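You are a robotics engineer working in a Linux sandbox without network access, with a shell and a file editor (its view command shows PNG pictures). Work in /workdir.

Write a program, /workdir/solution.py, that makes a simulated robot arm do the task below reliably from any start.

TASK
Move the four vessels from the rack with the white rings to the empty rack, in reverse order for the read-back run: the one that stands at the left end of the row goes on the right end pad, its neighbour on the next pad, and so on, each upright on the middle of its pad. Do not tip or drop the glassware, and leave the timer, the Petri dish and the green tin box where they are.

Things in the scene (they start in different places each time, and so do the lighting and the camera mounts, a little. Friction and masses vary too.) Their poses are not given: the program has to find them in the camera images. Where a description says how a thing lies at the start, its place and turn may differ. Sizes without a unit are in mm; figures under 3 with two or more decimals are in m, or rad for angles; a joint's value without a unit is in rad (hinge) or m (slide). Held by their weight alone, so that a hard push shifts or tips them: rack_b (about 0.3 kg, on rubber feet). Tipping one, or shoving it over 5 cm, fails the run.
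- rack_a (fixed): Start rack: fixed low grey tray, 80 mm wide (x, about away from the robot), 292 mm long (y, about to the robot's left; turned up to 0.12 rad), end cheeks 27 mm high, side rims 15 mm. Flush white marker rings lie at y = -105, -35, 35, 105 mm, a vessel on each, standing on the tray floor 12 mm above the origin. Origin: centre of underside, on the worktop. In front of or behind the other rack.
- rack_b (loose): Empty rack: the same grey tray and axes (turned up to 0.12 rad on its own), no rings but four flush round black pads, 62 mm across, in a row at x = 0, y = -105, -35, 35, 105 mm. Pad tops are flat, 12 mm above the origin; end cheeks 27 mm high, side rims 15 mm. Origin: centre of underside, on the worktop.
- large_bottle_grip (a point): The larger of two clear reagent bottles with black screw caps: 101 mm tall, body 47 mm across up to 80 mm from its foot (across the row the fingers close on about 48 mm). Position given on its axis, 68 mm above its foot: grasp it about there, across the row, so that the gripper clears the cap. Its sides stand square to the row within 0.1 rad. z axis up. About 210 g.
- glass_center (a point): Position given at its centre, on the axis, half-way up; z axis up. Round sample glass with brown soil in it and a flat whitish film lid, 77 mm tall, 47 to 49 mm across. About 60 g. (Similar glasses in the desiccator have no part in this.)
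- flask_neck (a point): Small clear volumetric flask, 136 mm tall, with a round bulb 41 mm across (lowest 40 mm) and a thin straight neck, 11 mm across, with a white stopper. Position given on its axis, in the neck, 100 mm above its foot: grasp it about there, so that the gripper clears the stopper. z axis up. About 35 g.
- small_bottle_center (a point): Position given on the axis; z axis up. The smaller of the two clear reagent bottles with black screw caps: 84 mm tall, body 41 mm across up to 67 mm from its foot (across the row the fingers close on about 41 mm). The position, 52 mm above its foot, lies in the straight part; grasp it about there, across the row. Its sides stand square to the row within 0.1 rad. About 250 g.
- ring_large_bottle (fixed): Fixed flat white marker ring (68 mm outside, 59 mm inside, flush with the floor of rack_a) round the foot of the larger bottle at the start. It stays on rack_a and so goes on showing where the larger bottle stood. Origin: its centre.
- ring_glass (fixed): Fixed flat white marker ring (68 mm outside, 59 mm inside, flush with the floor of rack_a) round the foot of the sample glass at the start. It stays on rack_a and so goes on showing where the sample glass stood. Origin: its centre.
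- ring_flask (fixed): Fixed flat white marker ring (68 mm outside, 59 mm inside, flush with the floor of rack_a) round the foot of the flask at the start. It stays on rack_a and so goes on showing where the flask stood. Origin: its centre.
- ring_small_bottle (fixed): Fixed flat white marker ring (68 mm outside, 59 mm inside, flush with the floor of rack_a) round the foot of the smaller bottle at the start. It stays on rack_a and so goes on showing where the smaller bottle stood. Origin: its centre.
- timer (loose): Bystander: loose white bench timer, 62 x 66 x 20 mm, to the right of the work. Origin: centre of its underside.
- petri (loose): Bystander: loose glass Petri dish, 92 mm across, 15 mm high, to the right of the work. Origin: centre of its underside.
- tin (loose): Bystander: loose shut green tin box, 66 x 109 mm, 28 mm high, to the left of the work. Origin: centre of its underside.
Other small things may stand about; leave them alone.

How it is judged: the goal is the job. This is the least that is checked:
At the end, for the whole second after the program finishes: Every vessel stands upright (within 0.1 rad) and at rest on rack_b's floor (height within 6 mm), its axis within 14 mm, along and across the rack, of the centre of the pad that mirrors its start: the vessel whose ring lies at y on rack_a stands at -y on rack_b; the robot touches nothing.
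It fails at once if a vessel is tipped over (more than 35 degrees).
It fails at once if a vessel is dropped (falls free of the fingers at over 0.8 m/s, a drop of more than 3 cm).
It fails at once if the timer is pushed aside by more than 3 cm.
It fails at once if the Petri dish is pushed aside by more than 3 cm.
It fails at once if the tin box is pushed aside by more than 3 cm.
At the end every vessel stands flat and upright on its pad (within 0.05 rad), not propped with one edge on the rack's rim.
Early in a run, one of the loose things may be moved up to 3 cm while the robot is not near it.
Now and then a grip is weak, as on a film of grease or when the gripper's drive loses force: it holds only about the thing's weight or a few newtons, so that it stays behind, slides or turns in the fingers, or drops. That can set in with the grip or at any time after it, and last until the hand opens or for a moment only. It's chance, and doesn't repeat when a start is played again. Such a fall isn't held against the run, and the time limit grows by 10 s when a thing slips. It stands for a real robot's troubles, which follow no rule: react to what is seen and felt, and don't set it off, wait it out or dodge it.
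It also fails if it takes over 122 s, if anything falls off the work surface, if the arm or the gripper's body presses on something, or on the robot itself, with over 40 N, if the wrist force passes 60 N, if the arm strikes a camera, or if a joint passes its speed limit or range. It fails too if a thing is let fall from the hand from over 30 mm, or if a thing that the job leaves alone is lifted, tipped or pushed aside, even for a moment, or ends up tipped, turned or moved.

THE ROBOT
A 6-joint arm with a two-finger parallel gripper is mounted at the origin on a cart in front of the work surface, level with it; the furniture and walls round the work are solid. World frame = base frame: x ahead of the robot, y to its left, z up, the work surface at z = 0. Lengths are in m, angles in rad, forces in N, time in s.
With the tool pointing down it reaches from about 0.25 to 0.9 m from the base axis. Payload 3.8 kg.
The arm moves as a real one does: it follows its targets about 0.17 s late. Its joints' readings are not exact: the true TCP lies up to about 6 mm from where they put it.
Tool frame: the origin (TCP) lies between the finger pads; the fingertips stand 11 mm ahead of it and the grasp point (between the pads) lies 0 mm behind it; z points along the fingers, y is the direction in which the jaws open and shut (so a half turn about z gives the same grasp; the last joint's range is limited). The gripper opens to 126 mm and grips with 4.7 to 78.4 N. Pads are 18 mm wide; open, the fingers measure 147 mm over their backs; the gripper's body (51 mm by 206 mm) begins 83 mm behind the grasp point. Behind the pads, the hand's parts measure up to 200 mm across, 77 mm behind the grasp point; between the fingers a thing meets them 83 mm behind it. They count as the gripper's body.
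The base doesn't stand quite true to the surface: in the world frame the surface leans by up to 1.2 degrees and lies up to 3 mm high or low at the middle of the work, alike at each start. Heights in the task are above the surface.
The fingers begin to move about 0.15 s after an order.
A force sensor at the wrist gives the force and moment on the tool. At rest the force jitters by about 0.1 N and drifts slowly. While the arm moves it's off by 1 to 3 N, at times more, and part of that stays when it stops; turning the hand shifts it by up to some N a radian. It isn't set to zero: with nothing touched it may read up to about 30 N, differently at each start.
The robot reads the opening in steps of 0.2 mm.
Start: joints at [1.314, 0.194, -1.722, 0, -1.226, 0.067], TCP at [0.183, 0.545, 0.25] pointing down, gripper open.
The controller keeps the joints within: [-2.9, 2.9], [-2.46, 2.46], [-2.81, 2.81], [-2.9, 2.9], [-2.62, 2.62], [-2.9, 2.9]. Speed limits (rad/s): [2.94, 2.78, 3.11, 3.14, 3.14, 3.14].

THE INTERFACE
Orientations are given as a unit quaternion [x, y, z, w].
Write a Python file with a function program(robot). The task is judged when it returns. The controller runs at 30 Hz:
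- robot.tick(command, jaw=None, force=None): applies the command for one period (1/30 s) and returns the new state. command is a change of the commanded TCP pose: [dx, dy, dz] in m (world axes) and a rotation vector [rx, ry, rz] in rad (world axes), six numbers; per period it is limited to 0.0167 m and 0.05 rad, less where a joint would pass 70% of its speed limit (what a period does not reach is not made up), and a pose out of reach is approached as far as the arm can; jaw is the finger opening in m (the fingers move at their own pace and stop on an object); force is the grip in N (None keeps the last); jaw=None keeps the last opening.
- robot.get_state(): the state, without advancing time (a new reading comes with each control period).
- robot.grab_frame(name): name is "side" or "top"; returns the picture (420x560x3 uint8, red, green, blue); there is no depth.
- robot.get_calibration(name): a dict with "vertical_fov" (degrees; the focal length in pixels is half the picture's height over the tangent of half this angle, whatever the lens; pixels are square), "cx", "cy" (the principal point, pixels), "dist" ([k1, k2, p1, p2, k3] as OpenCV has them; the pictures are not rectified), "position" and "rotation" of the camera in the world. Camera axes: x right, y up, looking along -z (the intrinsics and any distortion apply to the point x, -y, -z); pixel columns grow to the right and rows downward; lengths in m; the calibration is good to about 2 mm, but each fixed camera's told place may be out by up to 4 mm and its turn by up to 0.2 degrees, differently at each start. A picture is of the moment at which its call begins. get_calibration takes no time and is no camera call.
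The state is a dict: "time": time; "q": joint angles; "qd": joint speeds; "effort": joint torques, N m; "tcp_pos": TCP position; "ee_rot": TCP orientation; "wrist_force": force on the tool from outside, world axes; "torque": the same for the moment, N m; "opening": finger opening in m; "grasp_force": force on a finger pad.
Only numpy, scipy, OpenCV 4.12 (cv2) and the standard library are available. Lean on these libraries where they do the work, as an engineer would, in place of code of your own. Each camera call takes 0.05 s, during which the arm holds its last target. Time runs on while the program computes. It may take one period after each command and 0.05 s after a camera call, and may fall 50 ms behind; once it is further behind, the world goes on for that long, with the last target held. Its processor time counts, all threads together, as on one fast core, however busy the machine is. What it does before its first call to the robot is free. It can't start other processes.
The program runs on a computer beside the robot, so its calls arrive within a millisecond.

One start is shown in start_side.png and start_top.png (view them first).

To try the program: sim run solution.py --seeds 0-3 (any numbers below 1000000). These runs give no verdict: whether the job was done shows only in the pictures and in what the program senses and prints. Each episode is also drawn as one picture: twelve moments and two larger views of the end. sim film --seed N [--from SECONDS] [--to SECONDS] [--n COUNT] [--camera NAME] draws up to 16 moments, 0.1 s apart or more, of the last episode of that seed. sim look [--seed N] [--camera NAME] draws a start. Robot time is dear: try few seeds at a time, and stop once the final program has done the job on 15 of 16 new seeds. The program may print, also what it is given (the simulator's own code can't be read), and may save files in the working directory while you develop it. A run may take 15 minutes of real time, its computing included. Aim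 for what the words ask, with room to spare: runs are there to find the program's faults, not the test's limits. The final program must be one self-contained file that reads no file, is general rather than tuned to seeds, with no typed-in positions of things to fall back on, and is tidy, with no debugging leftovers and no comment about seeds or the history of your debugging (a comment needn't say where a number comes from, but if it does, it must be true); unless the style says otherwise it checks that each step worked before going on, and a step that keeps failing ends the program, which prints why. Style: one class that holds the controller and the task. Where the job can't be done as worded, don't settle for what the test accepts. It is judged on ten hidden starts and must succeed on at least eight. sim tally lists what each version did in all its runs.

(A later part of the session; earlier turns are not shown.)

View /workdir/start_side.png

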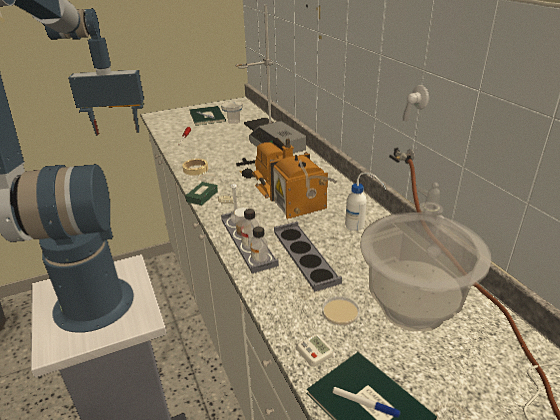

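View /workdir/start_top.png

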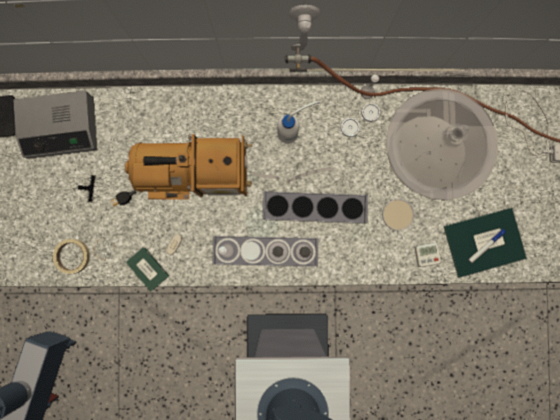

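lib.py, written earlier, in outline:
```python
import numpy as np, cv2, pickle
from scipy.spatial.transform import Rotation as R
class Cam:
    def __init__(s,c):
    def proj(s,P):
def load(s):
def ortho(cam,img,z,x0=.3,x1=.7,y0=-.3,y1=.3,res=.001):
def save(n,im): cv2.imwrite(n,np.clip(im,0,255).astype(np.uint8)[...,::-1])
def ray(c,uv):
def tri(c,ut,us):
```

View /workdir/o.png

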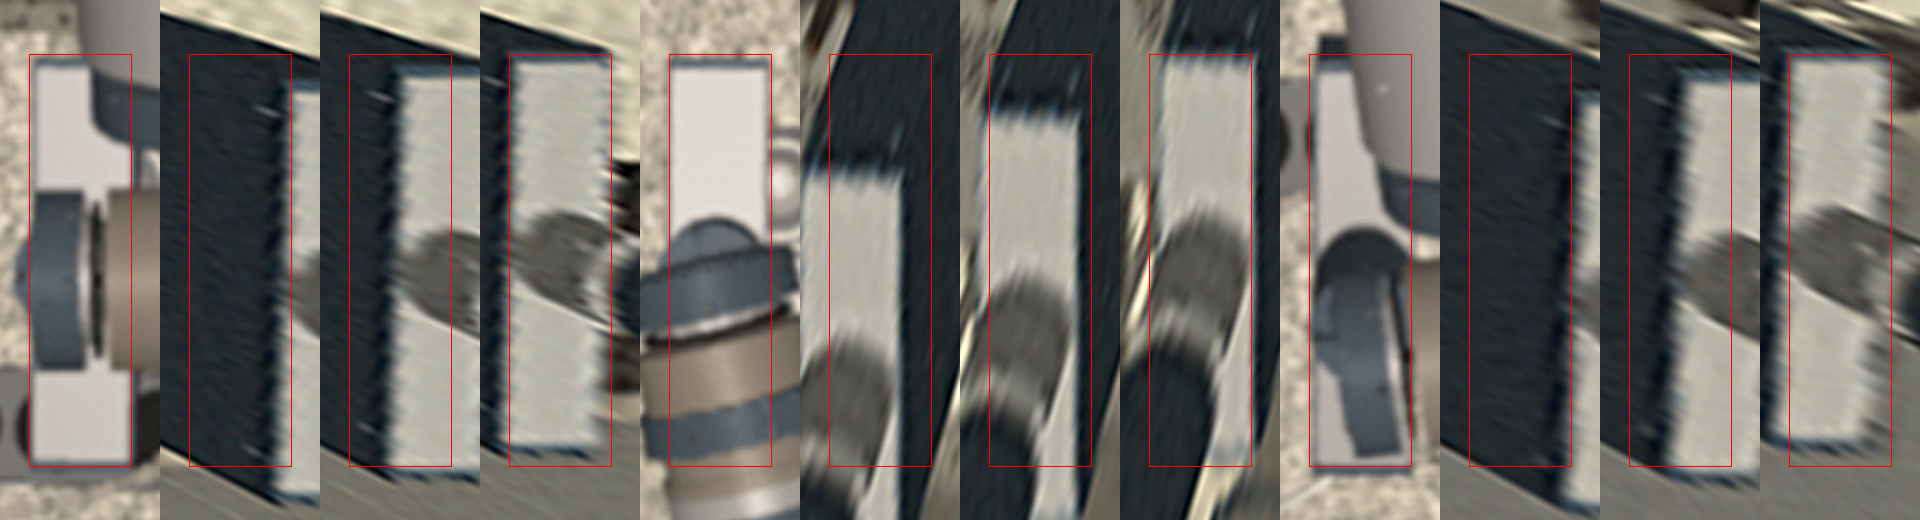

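```bash
cd /workdir; cat > solution.py <<'E'
"""Move four vessels from the ringed rack to the empty rack, in reverse order."""
from itertools import permutations, product
from types import SimpleNamespace

import cv2
import numpy as np
from scipy.optimize import minimize
from scipy.spatial.transform import Rotation


class RackTransfer:
    PERIOD = 1 / 30
    SLOTS = np.array([-0.105, -0.035, 0.035, 0.105])
    FLOOR, RIM, CHEEK = 0.012, 0.015, 0.027
    RACK_HALF = np.array([0.040, 0.146])
    KINDS = {
        "large bottle": dict(height=0.101, radius=0.024, grasp=0.062, width=0.048, top=0.013, weight=2.1, grip=30),
        "small bottle": dict(height=0.084, radius=0.021, grasp=0.055, width=0.041, top=0.013, weight=2.45, grip=30),
        "glass": dict(height=0.077, radius=0.0245, grasp=0.055, width=0.048, top=0.0245, weight=0.6, grip=20),
        "flask": dict(height=0.136, radius=0.0205, grasp=0.100, width=0.011, top=0.008, weight=0.35, grip=20),
    }
    BACK_DEPTH, BACK_HALF = 0.185, np.array([0.0965, 0.023])
    TRAVEL_Z = 0.19
    CARRY = 0.024
    UP = np.array([0.0, 0.0, 1.0])

    def __init__(self, robot):
        self.robot = robot
        self.state = robot.get_state()
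        self.target = np.array(self.state["tcp_pos"], float)
        self.target_rot = Rotation.from_quat(self.state["ee_rot"])
        self.yaw = self.hand_yaw()
        self.cameras = {name: self.camera(name) for name in ("top", "side")}
        angles = np.linspace(0, 2 * np.pi, 32, endpoint=False)
        self.circle = np.c_[np.cos(angles), np.sin(angles), 0 * angles]

    # ---- pictures
    def camera(self, name):
        cal = self.robot.get_calibration(name)
        return SimpleNamespace(
            focal=210 / np.tan(np.radians(cal["vertical_fov"]) / 2),
            centre=np.array([cal["cx"], cal["cy"]]),
            dist=np.array(cal["dist"], float),
            position=np.array(cal["position"], float),
            axes=Rotation.from_quat(cal["rotation"]).as_matrix() * [1, -1, -1])

    def project(self, name, points):
        cam = self.cameras[name]
        local = (points - cam.position) @ cam.axes
        x, y = local[..., 0] / local[..., 2], local[..., 1] / local[..., 2]
        k1, k2, p1, p2, k3 = cam.dist
        r2 = x * x + y * y
        radial = 1 + r2 * (k1 + r2 * (k2 + r2 * k3))
        u = x * radial + 2 * p1 * x * y + p2 * (r2 + 2 * x * x)
        v = y * radial + 2 * p2 * x * y + p1 * (r2 + 2 * y * y)
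        return np.stack([u, v], -1) * cam.focal + cam.centre

    def view(self, name):
        rgb = self.robot.grab_frame(name).astype(np.float32)
        return SimpleNamespace(name=name, rgb=rgb, light=cv2.log(cv2.cvtColor(rgb, cv2.COLOR_RGB2GRAY) + 12))

    def sample(self, view, points):
        pixels = self.project(view.name, points).astype(np.float32)
        grid = pixels.reshape(-1, pixels.shape[-2], 2)
        return cv2.remap(view.light, grid, None, cv2.INTER_LINEAR, borderMode=cv2.BORDER_REPLICATE).reshape(pixels.shape[:-1])

    def around(self, view, centres, radius):
        return self.sample(view, centres[..., None, :] + radius * self.circle)

    def ring_score(self, view, centres):
        beside = np.maximum(self.around(view, centres, 0.027), self.around(view, centres, 0.0365))
        return np.tanh((self.around(view, centres, 0.0318) - beside) / 0.2).mean(-1)

    def pad_score(self, view, centres):
        return np.tanh((self.around(view, centres, 0.034) - self.around(view, centres, 0.028)) / 0.8).mean(-1)

    def cap_score(self, view, centres):
        return np.tanh((self.around(view, centres, 0.016) - self.around(view, centres, 0.010)) / 0.5).mean(-1)

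    @staticmethod
    def axes(yaw):
        return np.array([np.cos(yaw), np.sin(yaw), 0.0]), np.array([-np.sin(yaw), np.cos(yaw), 0.0])

    def slots(self, rack):
        return rack[:3] + self.SLOTS[:, None] * self.axes(rack[3])[1]

    @staticmethod
    def grid(centre, reach, step):
        k = np.arange(-reach, reach + step / 2, step)
        return centre + np.stack([*np.meshgrid(k, k, indexing="ij"), np.zeros((len(k), len(k)))], -1)

    @staticmethod
    def maximise(score, start, steps):
        simplex = start + np.vstack([np.zeros(len(start)), np.diag(steps)])
        fit = minimize(lambda p: -score(p), start, method="Nelder-Mead",
                       options=dict(initial_simplex=simplex, xatol=2e-4, fatol=1e-3, maxfev=150))
        return fit.x, -fit.fun

    def search_rack(self, top, ringed):
        step = 0.0025
        points = self.grid(np.array([0.55, 0.0, self.FLOOR]), 0.36, step)
        plan = self.sample(top, points)
        radii = np.linalg.norm(self.grid(np.zeros(3), 0.04, step), axis=-1)

        def band(inner, outer):
            mask = (radii >= inner) & (radii <= outer)
            return mask / mask.sum()

        if ringed:
            lines = np.minimum(cv2.morphologyEx(plan, cv2.MORPH_TOPHAT, np.ones((5, 5))), 0.3)
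            marks = cv2.filter2D(lines, -1, band(0.030, 0.0335) - (band(0.036, 0.040) + band(0.0245, 0.0275)) / 2)
        else:
            marks = cv2.filter2D(plan, -1, band(0.033, 0.038) - band(0, 0.029))
        found = []
        for yaw in np.linspace(-0.18, 0.18, 13):
            shifts = -self.SLOTS[:, None] * self.axes(yaw)[1] / step
            four = [cv2.warpAffine(marks, np.array([[1, 0, dy], [0, 1, dx]]), marks.shape) for dx, dy, _ in shifts]
            total = np.mean(four, 0) + np.min(four, 0)
            found.append((total.max(), *points.reshape(-1, 3)[total.argmax()], yaw))
        return np.array(max(found)[1:])

    def fit_rack(self, views, score, rack):
        return self.maximise(lambda p: np.mean([score(v, self.slots(p)).mean() for v in views]), rack, [0.002, 0.002, 0.004, 0.015])

    def register_cameras(self):
        self.move(self.cameras["top"].position * [1, 1, 0] + [0.05, -0.06, self.TRAVEL_Z], 0.0, speed=0.4)
        self.wait(0.5)
        hand = Rotation.from_quat(self.state["ee_rot"]).as_matrix()
        centre = self.state["tcp_pos"] - self.BACK_DEPTH * hand[:, 2]
        length, width = self.BACK_HALF
        edge, normal = [], []
        for sign, t in product((-1, 1), np.linspace(-1, 1, 9)):
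            edge += [[0.018 * t, sign * length]] + [[sign * width, end * (0.077 + 0.014 * t)] for end in (-1, 1)]
            normal += [[0, sign], [sign, 0], [sign, 0]]
        edge, normal = np.array(edge) @ hand[:, :2].T, np.array(normal) @ hand[:, :2].T
        for name, cam in self.cameras.items():
            view = self.view(name)

            def score(centres):
                points = centres[..., None, :] + edge
                step = self.sample(view, points - 0.0015 * normal) - self.sample(view, points + 0.0015 * normal)
                return np.tanh(step / 0.5).mean(-1)

            tries = self.grid(centre, 0.026, 0.002).reshape(-1, 3)
            xy, quality = self.maximise(lambda p: score(np.r_[p, centre[2]]), tries[score(tries).argmax(), :2], [0.001, 0.001])
            error = np.r_[xy, centre[2]] - centre
            sight = (centre - cam.position) / np.linalg.norm(centre - cam.position)
            cam.position = cam.position - (error - sight * (error @ sight))
            print(name, "registered", np.round(error * 1000, 1), round(quality, 2))

    def identify(self, top, side):
        rings = self.slots(self.rack_a)
        caps = [self.cap_score(top, self.grid(ring + 0.092 * self.UP, 0.01, 0.002)).max() for ring in rings]
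        *others, first, second = np.argsort(caps)
        lids = [np.mean([self.around(top, rings[i] + 0.077 * self.UP, r) for r in (0.008, 0.014, 0.02)]) for i in others]
        flask, glass = np.array(others)[np.argsort(lids)]

        def dark(i, height):
            return -self.around(side, rings[i] + (height - 0.007) * self.UP, 0.007).mean()

        a, b = dark(first, 0.101) + dark(second, 0.084), dark(second, 0.101) + dark(first, 0.084)
        large, small = (first, second) if a > b else (second, first)
        print("identify", np.round(caps, 2), np.round(lids, 2), round(a, 2), round(b, 2), large, small, glass, flask)
        return [SimpleNamespace(name=name, ring=i, foot=rings[i], yaw=self.rack_a[3], **kind)
                for (name, kind), i in zip(self.KINDS.items(), (large, small, glass, flask))]

    # ---- motion
    def hand_yaw(self):
        jaws = Rotation.from_quat(self.state["ee_rot"]).as_matrix()[:, 1]
        return np.arctan2(jaws[1], jaws[0])

    def tick(self, position=None, yaw=None, **jaws):
        position = self.target if position is None else position
        self.yaw = self.yaw if yaw is None else yaw
        shift = position - self.target
        shift = shift * min(1.0, 0.016 / max(np.linalg.norm(shift), 1e-9))
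        rot = Rotation.from_euler("xz", [np.pi, self.yaw + np.pi / 2])
        turn = (rot * self.target_rot.inv()).as_rotvec()
        self.target, self.target_rot = self.target + shift, rot
        self.state = self.robot.tick(np.r_[shift, turn], **jaws)

    def wait(self, seconds, **jaws):
        forces = []
        for _ in range(round(seconds / self.PERIOD)):
            self.tick(**jaws)
            forces.append(self.state["wrist_force"])
        return np.mean(forces, 0)

    def move(self, goal, yaw=None, speed=0.3, **jaws):
        start, start_yaw = self.target, self.yaw
        yaw = start_yaw if yaw is None else yaw
        count = int(np.ceil(max(1.5 * np.linalg.norm(goal - start) / speed, 0.45) / self.PERIOD))
        for u in np.linspace(0, 1, count + 1)[1:]:
            u = u * u * (3 - 2 * u)
            self.tick(start + u * (goal - start), start_yaw + u * (yaw - start_yaw), **jaws)

    def park(self):
        self.move(np.r_[self.target[:2], self.TRAVEL_Z])
        self.move(np.array([0.28, self.target[1], self.TRAVEL_Z]), speed=0.45)
        self.wait(0.25)

    # ---- planning
    def route(self, vessel, goal, standing):
        across_a, across_b = self.axes(vessel.yaw)[0], self.axes(self.rack_b[3])[0]
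        side = np.sign((goal - vessel.foot) @ across_b)
        best = None
        for out, back in product(np.arange(0.035, 0.096, 0.015), repeat=2):
            corners = np.array([vessel.foot, vessel.foot + side * out * across_a, goal - side * back * across_b, goal])
            path = np.concatenate([np.linspace(a, b, 20) for a, b in zip(corners, corners[1:])])
            height, squeeze = self.CARRY, 0.0
            for other in standing:
                dx, dy = np.abs((other.foot - path) @ np.array(self.axes(vessel.yaw)).T).T
                top = self.FLOOR + other.height + 0.008
                gap = min((np.hypot(dx, dy) - vessel.radius).min(),
                          np.hypot(np.maximum(dx - vessel.width / 2 - 0.012, 0), np.maximum(dy - 0.010, 0)).min()) - other.radius
                squeeze = max(squeeze, 0.02 - gap)
                if gap < 0.008:
                    height = max(height, top)
                if ((dx < 0.12) & (dy < 0.045)).any():
                    height = max(height, top - vessel.grasp - 0.077)
            on_edge = np.zeros(len(path), bool)
            for rack in (self.rack_a, self.rack_b):
                dx, dy = (np.abs((path - rack[:3]) @ np.array(self.axes(rack[3])).T) - self.RACK_HALF).T
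                if np.hypot(np.maximum(dx, 0), np.maximum(np.abs(dy + 0.003) - 0.003, 0)).min() < vessel.radius + 0.007:
                    height = max(height, self.CHEEK + 0.008)
                on_edge |= (np.abs(dx) < vessel.radius) & (dy < vessel.radius)
            steps = np.linalg.norm(np.diff(path, axis=0), axis=1)
            cost = 20 * (height - self.CARRY) + 10 * squeeze + steps @ (1 + on_edge[1:])
            if best is None or cost < best.cost:
                best = SimpleNamespace(cost=cost, corners=corners, height=height)
        return best

    def pad(self, vessel):
        return self.slots(self.rack_b)[3 - vessel.ring]

    def choose_order(self):
        known = {}

        def cost(vessel, done):
            key = vessel.name, frozenset(v.name for v in done)
            if key not in known:
                standing = [SimpleNamespace(**{**vars(v), "foot": self.pad(v) if v.name in key[1] else v.foot})
                            for v in self.vessels if v is not vessel]
                known[key] = self.route(vessel, self.pad(vessel), standing).cost
            return known[key]

        return min(permutations(self.vessels), key=lambda order: sum(cost(v, order[:i]) for i, v in enumerate(order)))

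    def transfer(self, vessel):
        goal = self.pad(vessel)
        route = self.route(vessel, goal, [v for v in self.vessels if v is not vessel])
        clear = max(vessel.width + 0.026, 0.045)
        grasp = vessel.foot + vessel.grasp * self.UP
        self.move(np.r_[grasp[:2], self.TRAVEL_Z], vessel.yaw, speed=0.4, jaw=clear, force=vessel.grip)
        self.move(grasp, speed=0.15)
        empty = self.wait(0.3)
        error = grasp - self.state["tcp_pos"]
        empty = self.wait(0.3)
        for jaw in np.arange(clear, vessel.width - 0.004, -0.002):
            self.tick(jaw=jaw)
        self.wait(0.5, jaw=0.0)
        held = self.wait(0.2)
        self.mark("gripped", vessel)
        lift = (vessel.grasp + route.height - self.FLOOR) * self.UP
        self.move(vessel.foot + lift, speed=0.04)
        self.wait(0.3)
        loaded = self.wait(0.3)
        self.mark("lifted", vessel)
        print(vessel.name, "h", route.height, "err", np.round(error * 1000, 1), "open", self.state["opening"], self.state["grasp_force"], "held", np.round(held - empty, 2), "loaded", np.round(loaded - empty, 2))
        corners = route.corners + lift
        arc = np.r_[0, np.cumsum(np.linalg.norm(np.diff(corners, axis=0), axis=1))]
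        start, n = self.state["time"], 0
        s = 0
        while s < arc[-1]:
            s = min(arc[-1], 0.08 * (self.robot.get_state()["time"] - start))
            self.tick(np.array([np.interp(s, arc, c) for c in corners.T]), np.interp(s, arc[[0, -1]], [vessel.yaw, self.rack_b[3]]))
            n += 1
            if n % 4 == 0:
                self.mark("carry", vessel)
        self.wait(0.4)
        loaded = self.wait(0.3)
        while self.state["wrist_force"][2] - loaded[2] < vessel.weight + 1.0 and self.target[2] > goal[2] + vessel.grasp - 0.012:
            self.tick(self.target - 0.012 * self.PERIOD * self.UP)
        print("  loaded", np.round(loaded - empty, 2), "touch", round((self.state["tcp_pos"][2] - vessel.grasp - goal[2]) * 1000, 1))
        self.tick(np.r_[self.target[:2], self.target[2] + 0.0018])
        self.wait(0.2)
        for jaw in np.arange(vessel.width, clear, 0.002):
            self.tick(jaw=jaw)
        self.wait(0.3)
        vessel.foot, vessel.yaw = goal, self.rack_b[3]
        self.park()
        self.mark("placed", vessel)

    def mark(self, *a):
        pass

    def run(self):
        top, side = self.view("top"), self.view("side")
        self.register_cameras()
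        self.rack_a, qa = self.fit_rack([top, side], self.ring_score, self.search_rack(top, True))
        self.rack_b, qb = self.fit_rack([top, side], self.pad_score, self.search_rack(top, False))
        print(self.rack_a.round(4), qa, self.rack_b.round(4), qb)
        self.vessels = self.identify(top, side)
        for vessel in self.choose_order():
            self.transfer(vessel)


def program(robot):
    RackTransfer(robot).run()
E
cat > harness.py <<'E'

import pickle
class Spy:
    def __init__(s,r): s.r=r;s.log=[];s.frames=[];s.marks=[]
    def tick(s,c,**k):
        st=s.r.tick(c,**k);s.log.append(st);return st
    def grab_frame(s,n):
        st=s.r.get_state();f=s.r.grab_frame(n);s.frames.append((n,st,f));return f
    def __getattr__(s,k): return getattr(s.r,k)
def program(robot):
    spy=Spy(robot);t=RackTransfer(spy)
    def mark(tag,v):
        spy.marks.append((tag,v.name,len(spy.frames)));spy.grab_frame('side')
        if tag=='placed':spy.grab_frame('top')
    t.mark=mark
    cal={n:robot.get_calibration(n) for n in('side','top')}
    try: t.run()
    finally:
        name='data/r_%d.pkl'%int(cal['top']['position'][0]*1e7)
        pickle.dump(dict(log=spy.log,frames=spy.frames,marks=spy.marks,cal=cal,cams={k:vars(v) for k,v in t.cameras.items()},a=t.rack_a,b=t.rack_b,vessels=[vars(v) for v in t.vessels]),open(name,'wb'));print(name)
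E
cat solution.py harness.py > dev.py; time sim run dev.py --seeds 0
```

```text
seed 0: stopped at 58.03 s: the program stopped with an error, or used up its computing time (58.03 s, 0.16 s of it while the program computed)
  peaks (forces smoothed over 0.04 s; joint_speed as a share of its limit): {'wrist_N': 16.42, 'joint_speed': 0.36}
  printed:
    Traceback (most recent call last):
      File "/workdir/dev.py", line 329, in program
        pickle.dump(dict(log=spy.log,frames=spy.frames,marks=spy.marks,cal=cal,cams={k:vars(v) for k,v in t.cameras.items()},a=t.rack_a,b=t.rack_b,vessels=[vars(v) for v in t.vessels]),open(name,'wb'));print(name)
        ~~~~~~~~~~~^^^^^^^^^^^^^^^^^^^^^^^^^^^^^^^^^^^^^^^^^^^^^^^^^^^^^^^^^^^^^^^^^^^^^^^^^^^^^^^^^^^^^^^^^^^^^^^^^^^^^^^^^^^^^^^^^^^^^^^^^^^^^^^^^^^^^^^^^^^^^^^^^^^^^^^^^^^^^^^^^^^^^^^^^^^^^^^^^^^^^^
    OSError: [Errno 27] File too large
    top registered [2.  2.4 0. ] 0.42
    side registered [-3. -4.  0.] 0.48
    [0.4544 0.0792 0.0164 0.0415] 0.4345613121986389 [ 0.618  -0.083   0.012  -0.0481] 0.6927591562271118
    identify [0.17 0.02 0.77 0.76] [5.43 5.11] -7.96 -8.73 3 2 1 0
    large bottle h 0.024 err [-0.6 -0.8 -1.6] open 0.047232 29.998258352279663 held [-0.21  0.23  1.27] loaded [-0.12  0.14 -2.52]
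      loaded [ 0.04  0.08 -2.45] touch 0.2
    flask h 0.024 err [-0.5 -0.6 -1.6] open 0.009600000000000001 19.959818422794342 held [0.36 0.5  3.87] loaded [-0.01 -0.15 -0.44]
      loaded [ 0.29  0.09 -0.54] touch 7.0
    glass h 0.024000000000000035 err [-0.6 -0.6 -1.7] open 0.047232 4.330961722880602 held [ 0.04 -0.    0.43] loaded [-0.1  -0.01 -0.32]
      loaded [ 0.16  0.21 -0.4 ] touch 5.8
    small bottle h 0.024000000000000035 err [-0.6 -0.5 -1.7] open 0.040512 29.999914169311523 held [-0.05 -0.03  0.67] loaded [-0.15 -0.04 -2.34]
      loaded [ 0.17  0.05 -2.41] touch 4.4
seed 0 drawn, picture: /workdir/pics/film_18_0.png
1 run

real	2m54.875s
user	0m0.049s
sys	0m0.034s
```

View /workdir/pics/film_18_0.png

```bash
cd /workdir; ls -la data/r_*
```

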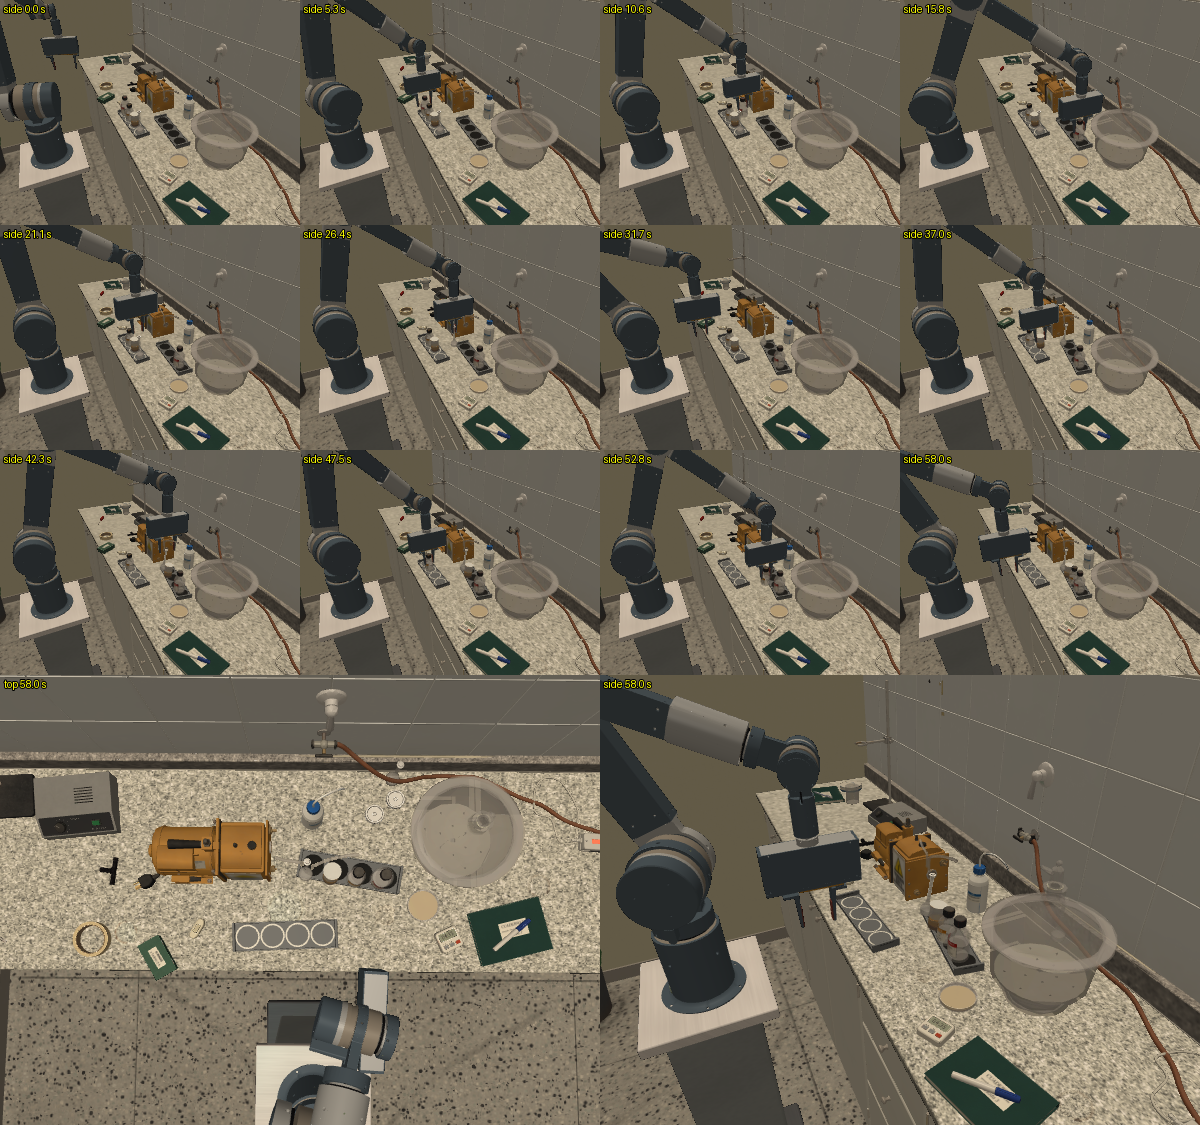

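```text
-rw-r--r-- 1 agent agent 67108864 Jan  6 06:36 data/r_4665952.pkl
```

```bash
cd /workdir; rm data/r_*; sim film --seed 0 --from 0 --to 15 --n 16 --camera top
```

```text
picture: /workdir/pics/part_0_0.png
```

View /workdir/pics/part_0_0.png

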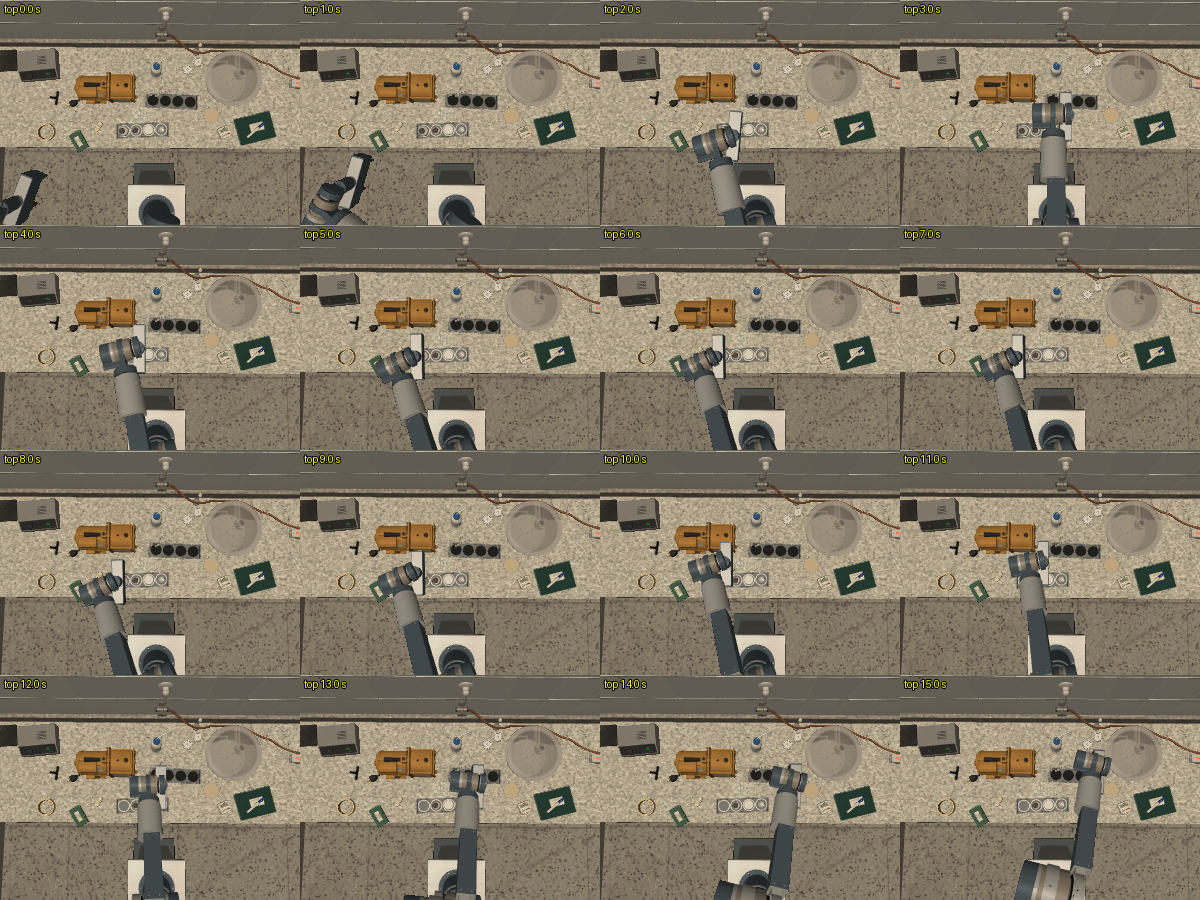

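```bash
cd /workdir; sim film --seed 0 --from 16 --to 46 --n 16 --camera top
```

```text
picture: /workdir/pics/part_1_0.png
```

View /workdir/pics/part_1_0.png

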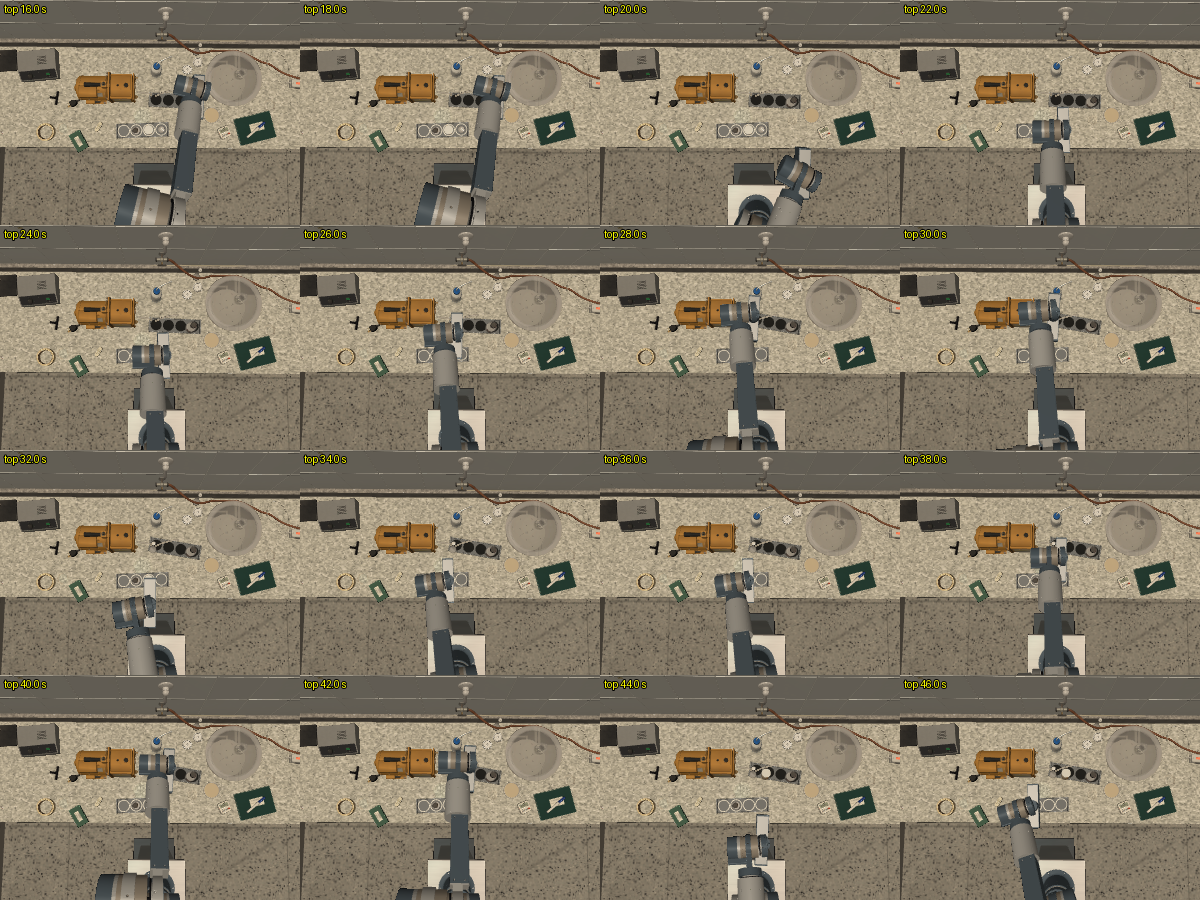

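```bash
cd /workdir; cat > ex2.py <<'E'
import numpy as np, cv2, pickle
def program(robot):
    a=robot.grab_frame('top').astype(np.float32);a0=a
    for k in range(8):
        for _ in range(45): robot.tick(np.zeros(6))
        b=robot.grab_frame('top').astype(np.float32)
        d=cv2.blur(np.abs(b-a).mean(2),(3,3))>14
        if d.sum()>3:
            ys,xs=np.nonzero(d);print(round(robot.get_state()['time'],1),d.sum(),xs.min(),xs.max(),ys.min(),ys.max())
        a=b
    cv2.imwrite('data/d_%d.png'%int(robot.get_calibration('top')['position'][0]*1e7),np.hstack([a0,b])[...,::-1].astype(np.uint8))
E
time sim run ex2.py --seeds 1-12 | grep -v peaks
```

```text
seed 1: ran (13.75 s)
seed 2: ran (13.75 s)
seed 3: ran (13.75 s)
seed 4: ran (13.75 s)
seed 5: ran (13.75 s)
seed 6: ran (13.75 s)
seed 7: ran (13.75 s)
seed 8: ran (13.75 s)
seed 9: ran (13.75 s)
seed 10: ran (13.75 s)
seed 11: ran (13.75 s)
seed 12: ran (13.75 s)
seed 1 drawn, picture: /workdir/pics/film_30_1.png
seed 2 drawn, picture: /workdir/pics/film_30_2.png
seed 3 drawn, picture: /workdir/pics/film_30_3.png
seed 4 drawn, picture: /workdir/pics/film_30_4.png
seed 5 drawn, picture: /workdir/pics/film_30_5.png
seed 6 drawn, picture: /workdir/pics/film_30_6.png
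seed 7 drawn, picture: /workdir/pics/film_30_7.png
seed 8 drawn, picture: /workdir/pics/film_30_8.png
seed 9 drawn, picture: /workdir/pics/film_30_9.png
seed 10 drawn, picture: /workdir/pics/film_30_10.png
seed 11 drawn, picture: /workdir/pics/film_30_11.png
seed 12 drawn, picture: /workdir/pics/film_30_12.png
12 run

real	1m45.947s
user	0m0.069s
sys	0m0.025s
```

```bash
cd /workdir; cat > spy.py <<'E'

import pickle
class Spy:
    def __init__(s,r): s.r=r;s.log=[];s.frames=[];s.marks=[]
    def tick(s,c,**k):
        st=s.r.tick(c,**k);s.log.append(st);return st
    def grab_frame(s,n):
        st=s.r.get_state();f=s.r.grab_frame(n);s.frames.append((n,st,f));return f
    def __getattr__(s,k): return getattr(s.r,k)
def dump(spy,t,cal,tag='r'):
    name='data/%s_%d.pkl'%(tag,int(cal['top']['position'][0]*1e7))
    fr=[(n,st,f[100:340,150:420].copy()) for n,st,f in spy.frames][:320]
    pickle.dump(dict(log=spy.log,frames=fr,marks=spy.marks,cal=cal,cams={k:vars(v) for k,v in t.cameras.items()},a=t.rack_a,b=t.rack_b,vessels=[vars(v) for v in t.vessels]),open(name,'wb'));print(name)
E
cat > h2.py <<'E'
def program(robot):
    spy=Spy(robot);t=RackTransfer(spy)
    def mark(tag,v):
        spy.marks.append((tag,v.name,len(spy.frames)));spy.grab_frame('side')
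    cal={n:robot.get_calibration(n) for n in('side','top')}
    top, side = t.view("top"), t.view("side")
    t.register_cameras()
    t.rack_a, qa = t.fit_rack([top, side], t.ring_score, t.search_rack(top, True))
    t.rack_b, qb = t.fit_rack([top, side], t.pad_score, t.search_rack(top, False))
    print(t.rack_a,t.rack_b)
    t.vessels = t.identify(top, side)
    v=t.vessels[3]
    t.move(np.r_[v.foot[:2],.19],v.yaw,jaw=.045,force=8)
    for h in (.1,.106,.112,.118,.124,.13,.136,.142):
        t.move(v.foot+h*t.UP,speed=.1);t.wait(.3)
        for jaw in np.arange(.03,0.004,-.002):t.tick(jaw=jaw)
        t.wait(.4);print(h,t.state['tcp_pos'][2]-v.foot[2],t.state['opening'],t.state['grasp_force']);mark('h',v);t.wait(.35,jaw=.03)
    t.move(v.foot+.1*t.UP,speed=.1);e=t.wait(.6);e=t.wait(.4);t.wait(.6,jaw=.0)
    t.wait(.5,jaw=t.state['opening']+.003)
    for dz in np.arange(.004,.03,.004):
        t.move(v.foot+(.1+dz)*t.UP);t.wait(.2);print(round(dz,3),(t.wait(.4)-e).round(2),t.state['opening'],t.state['grasp_force']);mark('lift',v)
    t.move(v.foot+.1*t.UP,speed=.03);t.wait(.5,jaw=.045);t.park()
    dump(spy,t,cal,'f')
E
cat solution.py spy.py h2.py > dev.py; sim run dev.py --seeds 1
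python3 - <<'E'
from lib import *;import glob
d=pickle.load(open(glob.glob('data/f_*')[0],'rb'));c=Cam(d['cal']['side']);v=d['vessels'][3]
x,y=(c.proj(v['foot']+[0,0,.1])-[150,100]).astype(int)
r=[cv2.resize(d['frames'][k][2][y-35:y+40,x-15:x+15],None,fx=8,fy=8,interpolation=cv2.INTER_CUBIC) for k in [1]+[m[2] for m in d['marks']]]
save('o.png',np.vstack([np.hstack(r[:8]),np.hstack(r[8:])]))
E
```

View /workdir/o.png

```text
seed 1: ran (35.81 s, 0.06 s of it while the program computed)
  peaks (forces smoothed over 0.04 s; joint_speed as a share of its limit): {'wrist_N': 10.6, 'joint_speed': 0.37}
  printed:
    top registered [-3.5  6.2  0. ] 0.4
    side registered [ 0.8 -4.5  0. ] 0.53
    [ 0.55683462 -0.05551144  0.01219874  0.10298061] [ 0.43039749  0.08862182  0.01463444 -0.02826496]
    identify [0.01 0.74 0.72 0.21] [5.38 5.09] -9.15 -7.62 1 2 0 3
    0.1 0.10124889352699905 0.009792 7.995288670063019
    0.106 0.10704524211697927 0.009792 7.9983119666576385
    0.112 0.1132111604336456 0.009792 7.999944984912872
    0.118 0.11921146195812007 0.009792 1.503420677036047
    0.124 0.12519310744799106 0.009792 8.000068366527557
    0.13 0.1311213732590078 0.009792 8.000041097402573
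    0.136 0.13714411443971966 0.009600000000000001 8.000025004148483
    0.142 0.14336005476319202 0.007872 8.135581249371171
    0.004 [ 0.1   0.06 -0.08] 0.012864 0.0
    0.008 [ 0.16 -0.1  -0.09] 0.012864 0.0
    0.012 [ 0.15 -0.06 -0.17] 0.012864 0.0
    0.016 [ 0.14 -0.07 -0.16] 0.012864 0.0
    0.02 [ 0.2  -0.15 -0.18] 0.012864 0.0
    0.024 [ 0.03 -0.04 -0.07] 0.012864 0.0
    0.028 [ 0.17  0.08 -0.1 ] 0.012864 0.0
    data/f_4688048.pkl
seed 1 drawn, picture: /workdir/pics/film_31_1.png
1 run
```

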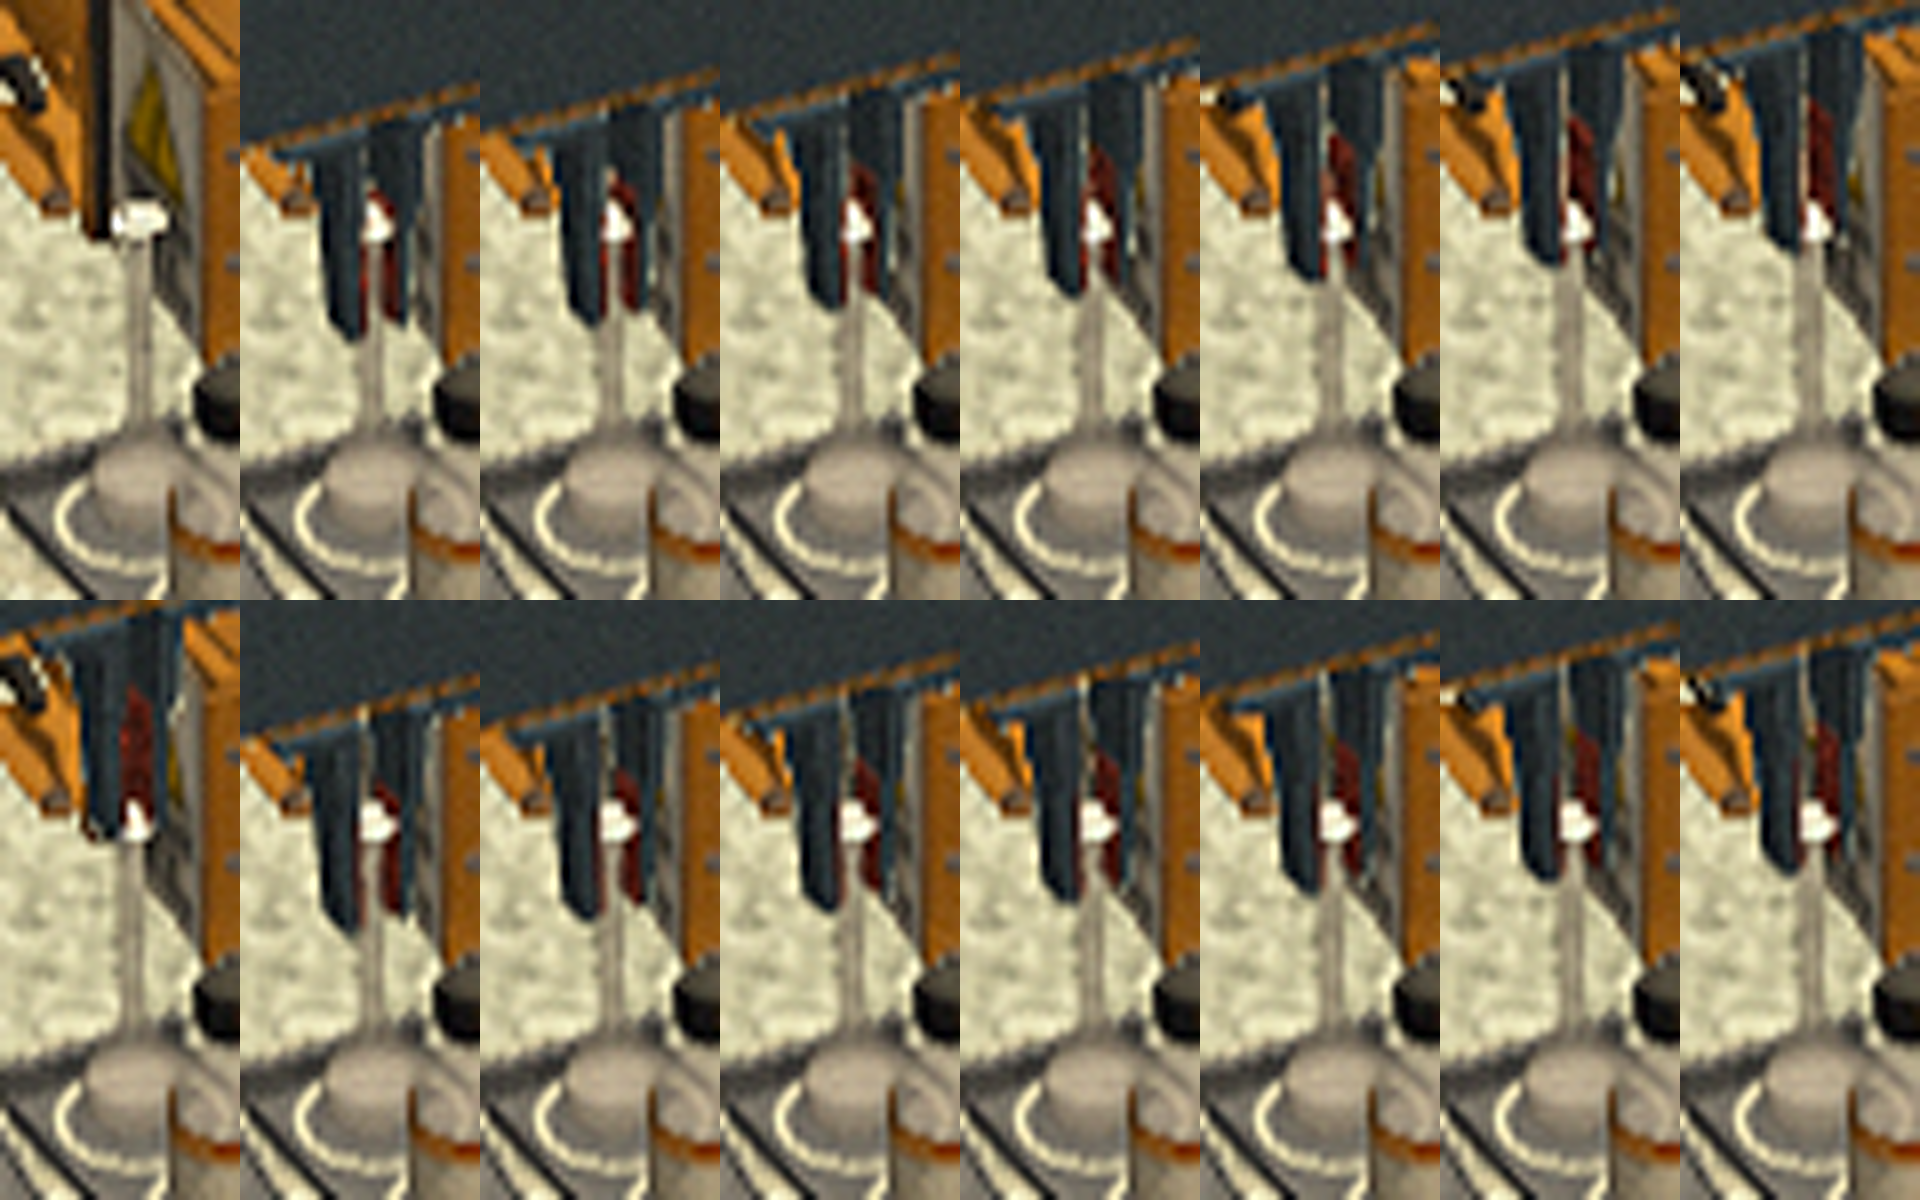

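```bash
cd /workdir; cat > h3.py <<'E'
def program(robot):
    spy=Spy(robot);t=RackTransfer(spy)
    def mark(tag,v):
        spy.marks.append((tag,v.name,len(spy.frames),v.foot.copy()));spy.grab_frame('side')
        if tag=='placed':spy.grab_frame('top')
    t.mark=mark
    cal={n:robot.get_calibration(n) for n in('side','top')}
    top, side = t.view("top"), t.view("side")
    t.register_cameras();t.park();top, side = t.view("top"), t.view("side")
    t.rack_a, qa = t.fit_rack([top, side], t.ring_score, t.search_rack(top, True))
    t.rack_b, qb = t.fit_rack([top, side], t.pad_score, t.search_rack(top, False))
    print(t.rack_a,t.rack_b)
    t.vessels = t.identify(top, side)
    pad=t.pad
    for v in t.choose_order():
        if v.name in('flask','glass'):
            g=(pad(v)+v.foot)/2;g[0]=(t.rack_a[0]+t.rack_b[0])/2;g[2]-=.012
            t.pad=lambda _:g
            route=t.route
            t.route=lambda v,goal,st:SimpleNamespace(corners=np.array([v.foot,[g[0],v.foot[1],v.foot[2]],goal+[0,0,.012]]),height=.026)
            t.transfer(v);t.pad=pad
            t.route=lambda v,goal,st:SimpleNamespace(corners=np.array([v.foot,[v.foot[0],goal[1],v.foot[2]],goal-[0,0,.012]]),height=.038)
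            t.transfer(v);t.route=route
        else: t.transfer(v)
    dump(spy,t,cal,'g')
E
cat solution.py spy.py h3.py > dev.py; time sim run dev.py --seeds 5,10,14
```

```text
seed 5: ran (85.36 s, 0.24 s of it while the program computed)
  peaks (forces smoothed over 0.04 s; joint_speed as a share of its limit): {'wrist_N': 33.83, 'joint_speed': 0.38}
  printed:
    top registered [-1.2  1.9  0. ] 0.45
    side registered [-0.8  4.2  0. ] 0.57
    [ 0.5966587  -0.11133082  0.01150282 -0.05536301] [ 0.39939424  0.01708408  0.01475591 -0.11461181]
    identify [0.14 0.81 0.01 0.83] [5.28 5.16] -9.34 -7.61 3 1 2 0
    large bottle h 0.024 err [-0.5 -1.  -1.6] open 0.047616 29.49870854616165 held [-0.14  0.1   1.93] loaded [ 0.06 -0.   -2.11]
      loaded [ 0.17 -0.05 -2.02] touch -1.2
    small bottle h 0.024 err [-0.5 -0.6 -1.7] open 0.040896 29.566737413406372 held [-0.15  0.12  1.46] loaded [-0.18  0.17 -2.48]
      loaded [-0.03  0.23 -2.4 ] touch 1.2
    glass h 0.026 err [-0.5 -0.8 -1.6] open 0.046848 20.00299955180708 held [-0.15  0.01  0.4 ] loaded [-0.12 -0.05 -0.83]
      loaded [-0.02 -0.01 -0.72] touch -0.0
    glass h 0.038 err [-0.5 -0.7 -1.6] open 0.046848 20.002628748399047 held [-0.06  0.02  0.69] loaded [-0.18 -0.12 -0.72]
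      loaded [-0.07 -0.14 -0.95] touch 0.4
    flask h 0.026 err [-0.4 -0.6 -1.6] open 0.009792 11.580253690481186 held [ 0.08 -0.17  0.92] loaded [-0.15  0.   -0.41]
      loaded [-0.07 -0.04 -0.4 ] touch 1.1
    flask h 0.038 err [-0.5 -1.  -1.6] open 0.009600000000000001 19.992132782936096 held [ 0.01  0.22 -0.43] loaded [-0.    0.04 -0.48]
      loaded [-0.03  0.2  -0.28] touch 1.6
    data/g_4434234.pkl
seed 10: ran (85.75 s, 0.3 s of it while the program computed)
  peaks (forces smoothed over 0.04 s; joint_speed as a share of its limit): {'wrist_N': 24.68, 'joint_speed': 0.37}
  printed:
    top registered [-0.3  2.   0. ] 0.45
    side registered [0.3 8.5 0. ] 0.44
    [ 0.41789614 -0.0907701   0.01454956 -0.08522308] [ 0.64306115 -0.07573336  0.01036878  0.07671059]
    identify [0.65 0.01 0.76 0.18] [5.44 5.19] -9.83 -9.18 2 0 1 3
    large bottle h 0.024 err [-0.5 -0.9 -1.6] open 0.047232 29.816747903823853 held [-0.16  0.07  1.2 ] loaded [-0.03  0.11 -2.74]
      loaded [-0.07 -0.01 -2.44] touch 2.4
    small bottle h 0.024 err [-0.4 -0.4 -1.7] open 0.040512 29.994952082633972 held [ 0.06 -0.11  1.13] loaded [ 0.04  0.02 -2.88]
      loaded [ 0.   -0.09 -2.83] touch 5.0
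    glass h 0.026 err [-0.5 -0.8 -1.6] open 0.046848 19.9961437688944 held [-0.11  0.    0.83] loaded [-0.07  0.02 -0.86]
      loaded [-0.07 -0.1  -0.95] touch 1.9
    glass h 0.038 err [-0.5 -0.9 -1.6] open 0.046656 20.002958303102787 held [0.01 0.13 0.8 ] loaded [ 0.1   0.02 -0.95]
      loaded [ 0.2   0.03 -0.84] touch 2.2
    flask h 0.026 err [-0.5 -0.9 -1.8] open 0.009792 19.980379422731858 held [-0.13 -0.1  -0.36] loaded [-0.13 -0.06 -0.43]
      loaded [-0.17 -0.07 -0.46] touch 0.6
    flask h 0.038 err [-0.5 -0.5 -1.7] open 0.009600000000000001 19.992362558841705 held [ 0.08  0.   -0.35] loaded [-0.05  0.05 -0.65]
      loaded [ 0.13 -0.04 -0.68] touch 0.9
    data/g_4572424.pkl
seed 14: ran (82.78 s, 0.32 s of it while the program computed)
  peaks (forces smoothed over 0.04 s; joint_speed as a share of its limit): {'wrist_N': 26.79, 'joint_speed': 0.38}
  printed:
    top registered [-2.6  6.2  0. ] 0.41
    side registered [-3.9 -4.5  0. ] 0.56
    [ 0.60622665 -0.06262112  0.0116958   0.08285375] [ 0.46613107 -0.03054225  0.0137266   0.05215709]
    identify [0.52 0.24 0.   0.72] [5.44 5.18] -7.75 -8.8 0 3 2 1
    large bottle h 0.024 err [-0.4 -0.5 -1.7] open 0.047808 29.345814865082502 held [-0.54  0.03  2.2 ] loaded [-0.12 -0.09 -2.43]
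      loaded [-0.06 -0.09 -2.45] touch 2.5
    glass h 0.026 err [-0.5 -0.6 -1.7] open 0.046848 20.001726022860566 held [-0.03 -0.04  0.48] loaded [-0.01 -0.03 -0.84]
      loaded [ 0.12  0.12 -0.8 ] touch -0.1
    glass h 0.038 err [-0.5 -0.6 -1.7] open 0.046848 20.003247805450428 held [ 0.02 -0.06  0.58] loaded [-0.02 -0.   -0.72]
      loaded [ 0.23  0.01 -0.62] touch 0.3
    flask h 0.026 err [-0.4 -0.4 -1.7] open 0.010176000000000001 19.996881275474152 held [ 1.1  -0.32  8.45] loaded [ 0.02 -0.01 -0.38]
      loaded [-0.13 -0.11 -0.58] touch 1.2
    flask h 0.038 err [-0.5 -0.4 -1.7] open 0.009792 19.99895165259659 held [ 0.04 -0.02  0.02] loaded [ 0.04  0.02 -0.34]
      loaded [-0.05 -0.08 -0.33] touch 1.0
    small bottle h 0.024000000000000035 err [-0.6 -0.5 -1.7] open 0.040512 29.993455410003662 held [-0.17  0.03  1.67] loaded [-0.16  0.09 -3.07]
      loaded [ 0.09 -0.06 -3.15] touch -1.5
    data/g_4443754.pkl
seed 5 drawn, picture: /workdir/pics/film_34_5.png
seed 10 drawn, picture: /workdir/pics/film_34_10.png
seed 14 drawn, picture: /workdir/pics/film_34_14.png
3 run

real	3m59.030s
user	0m0.050s
sys	0m0.023s
```

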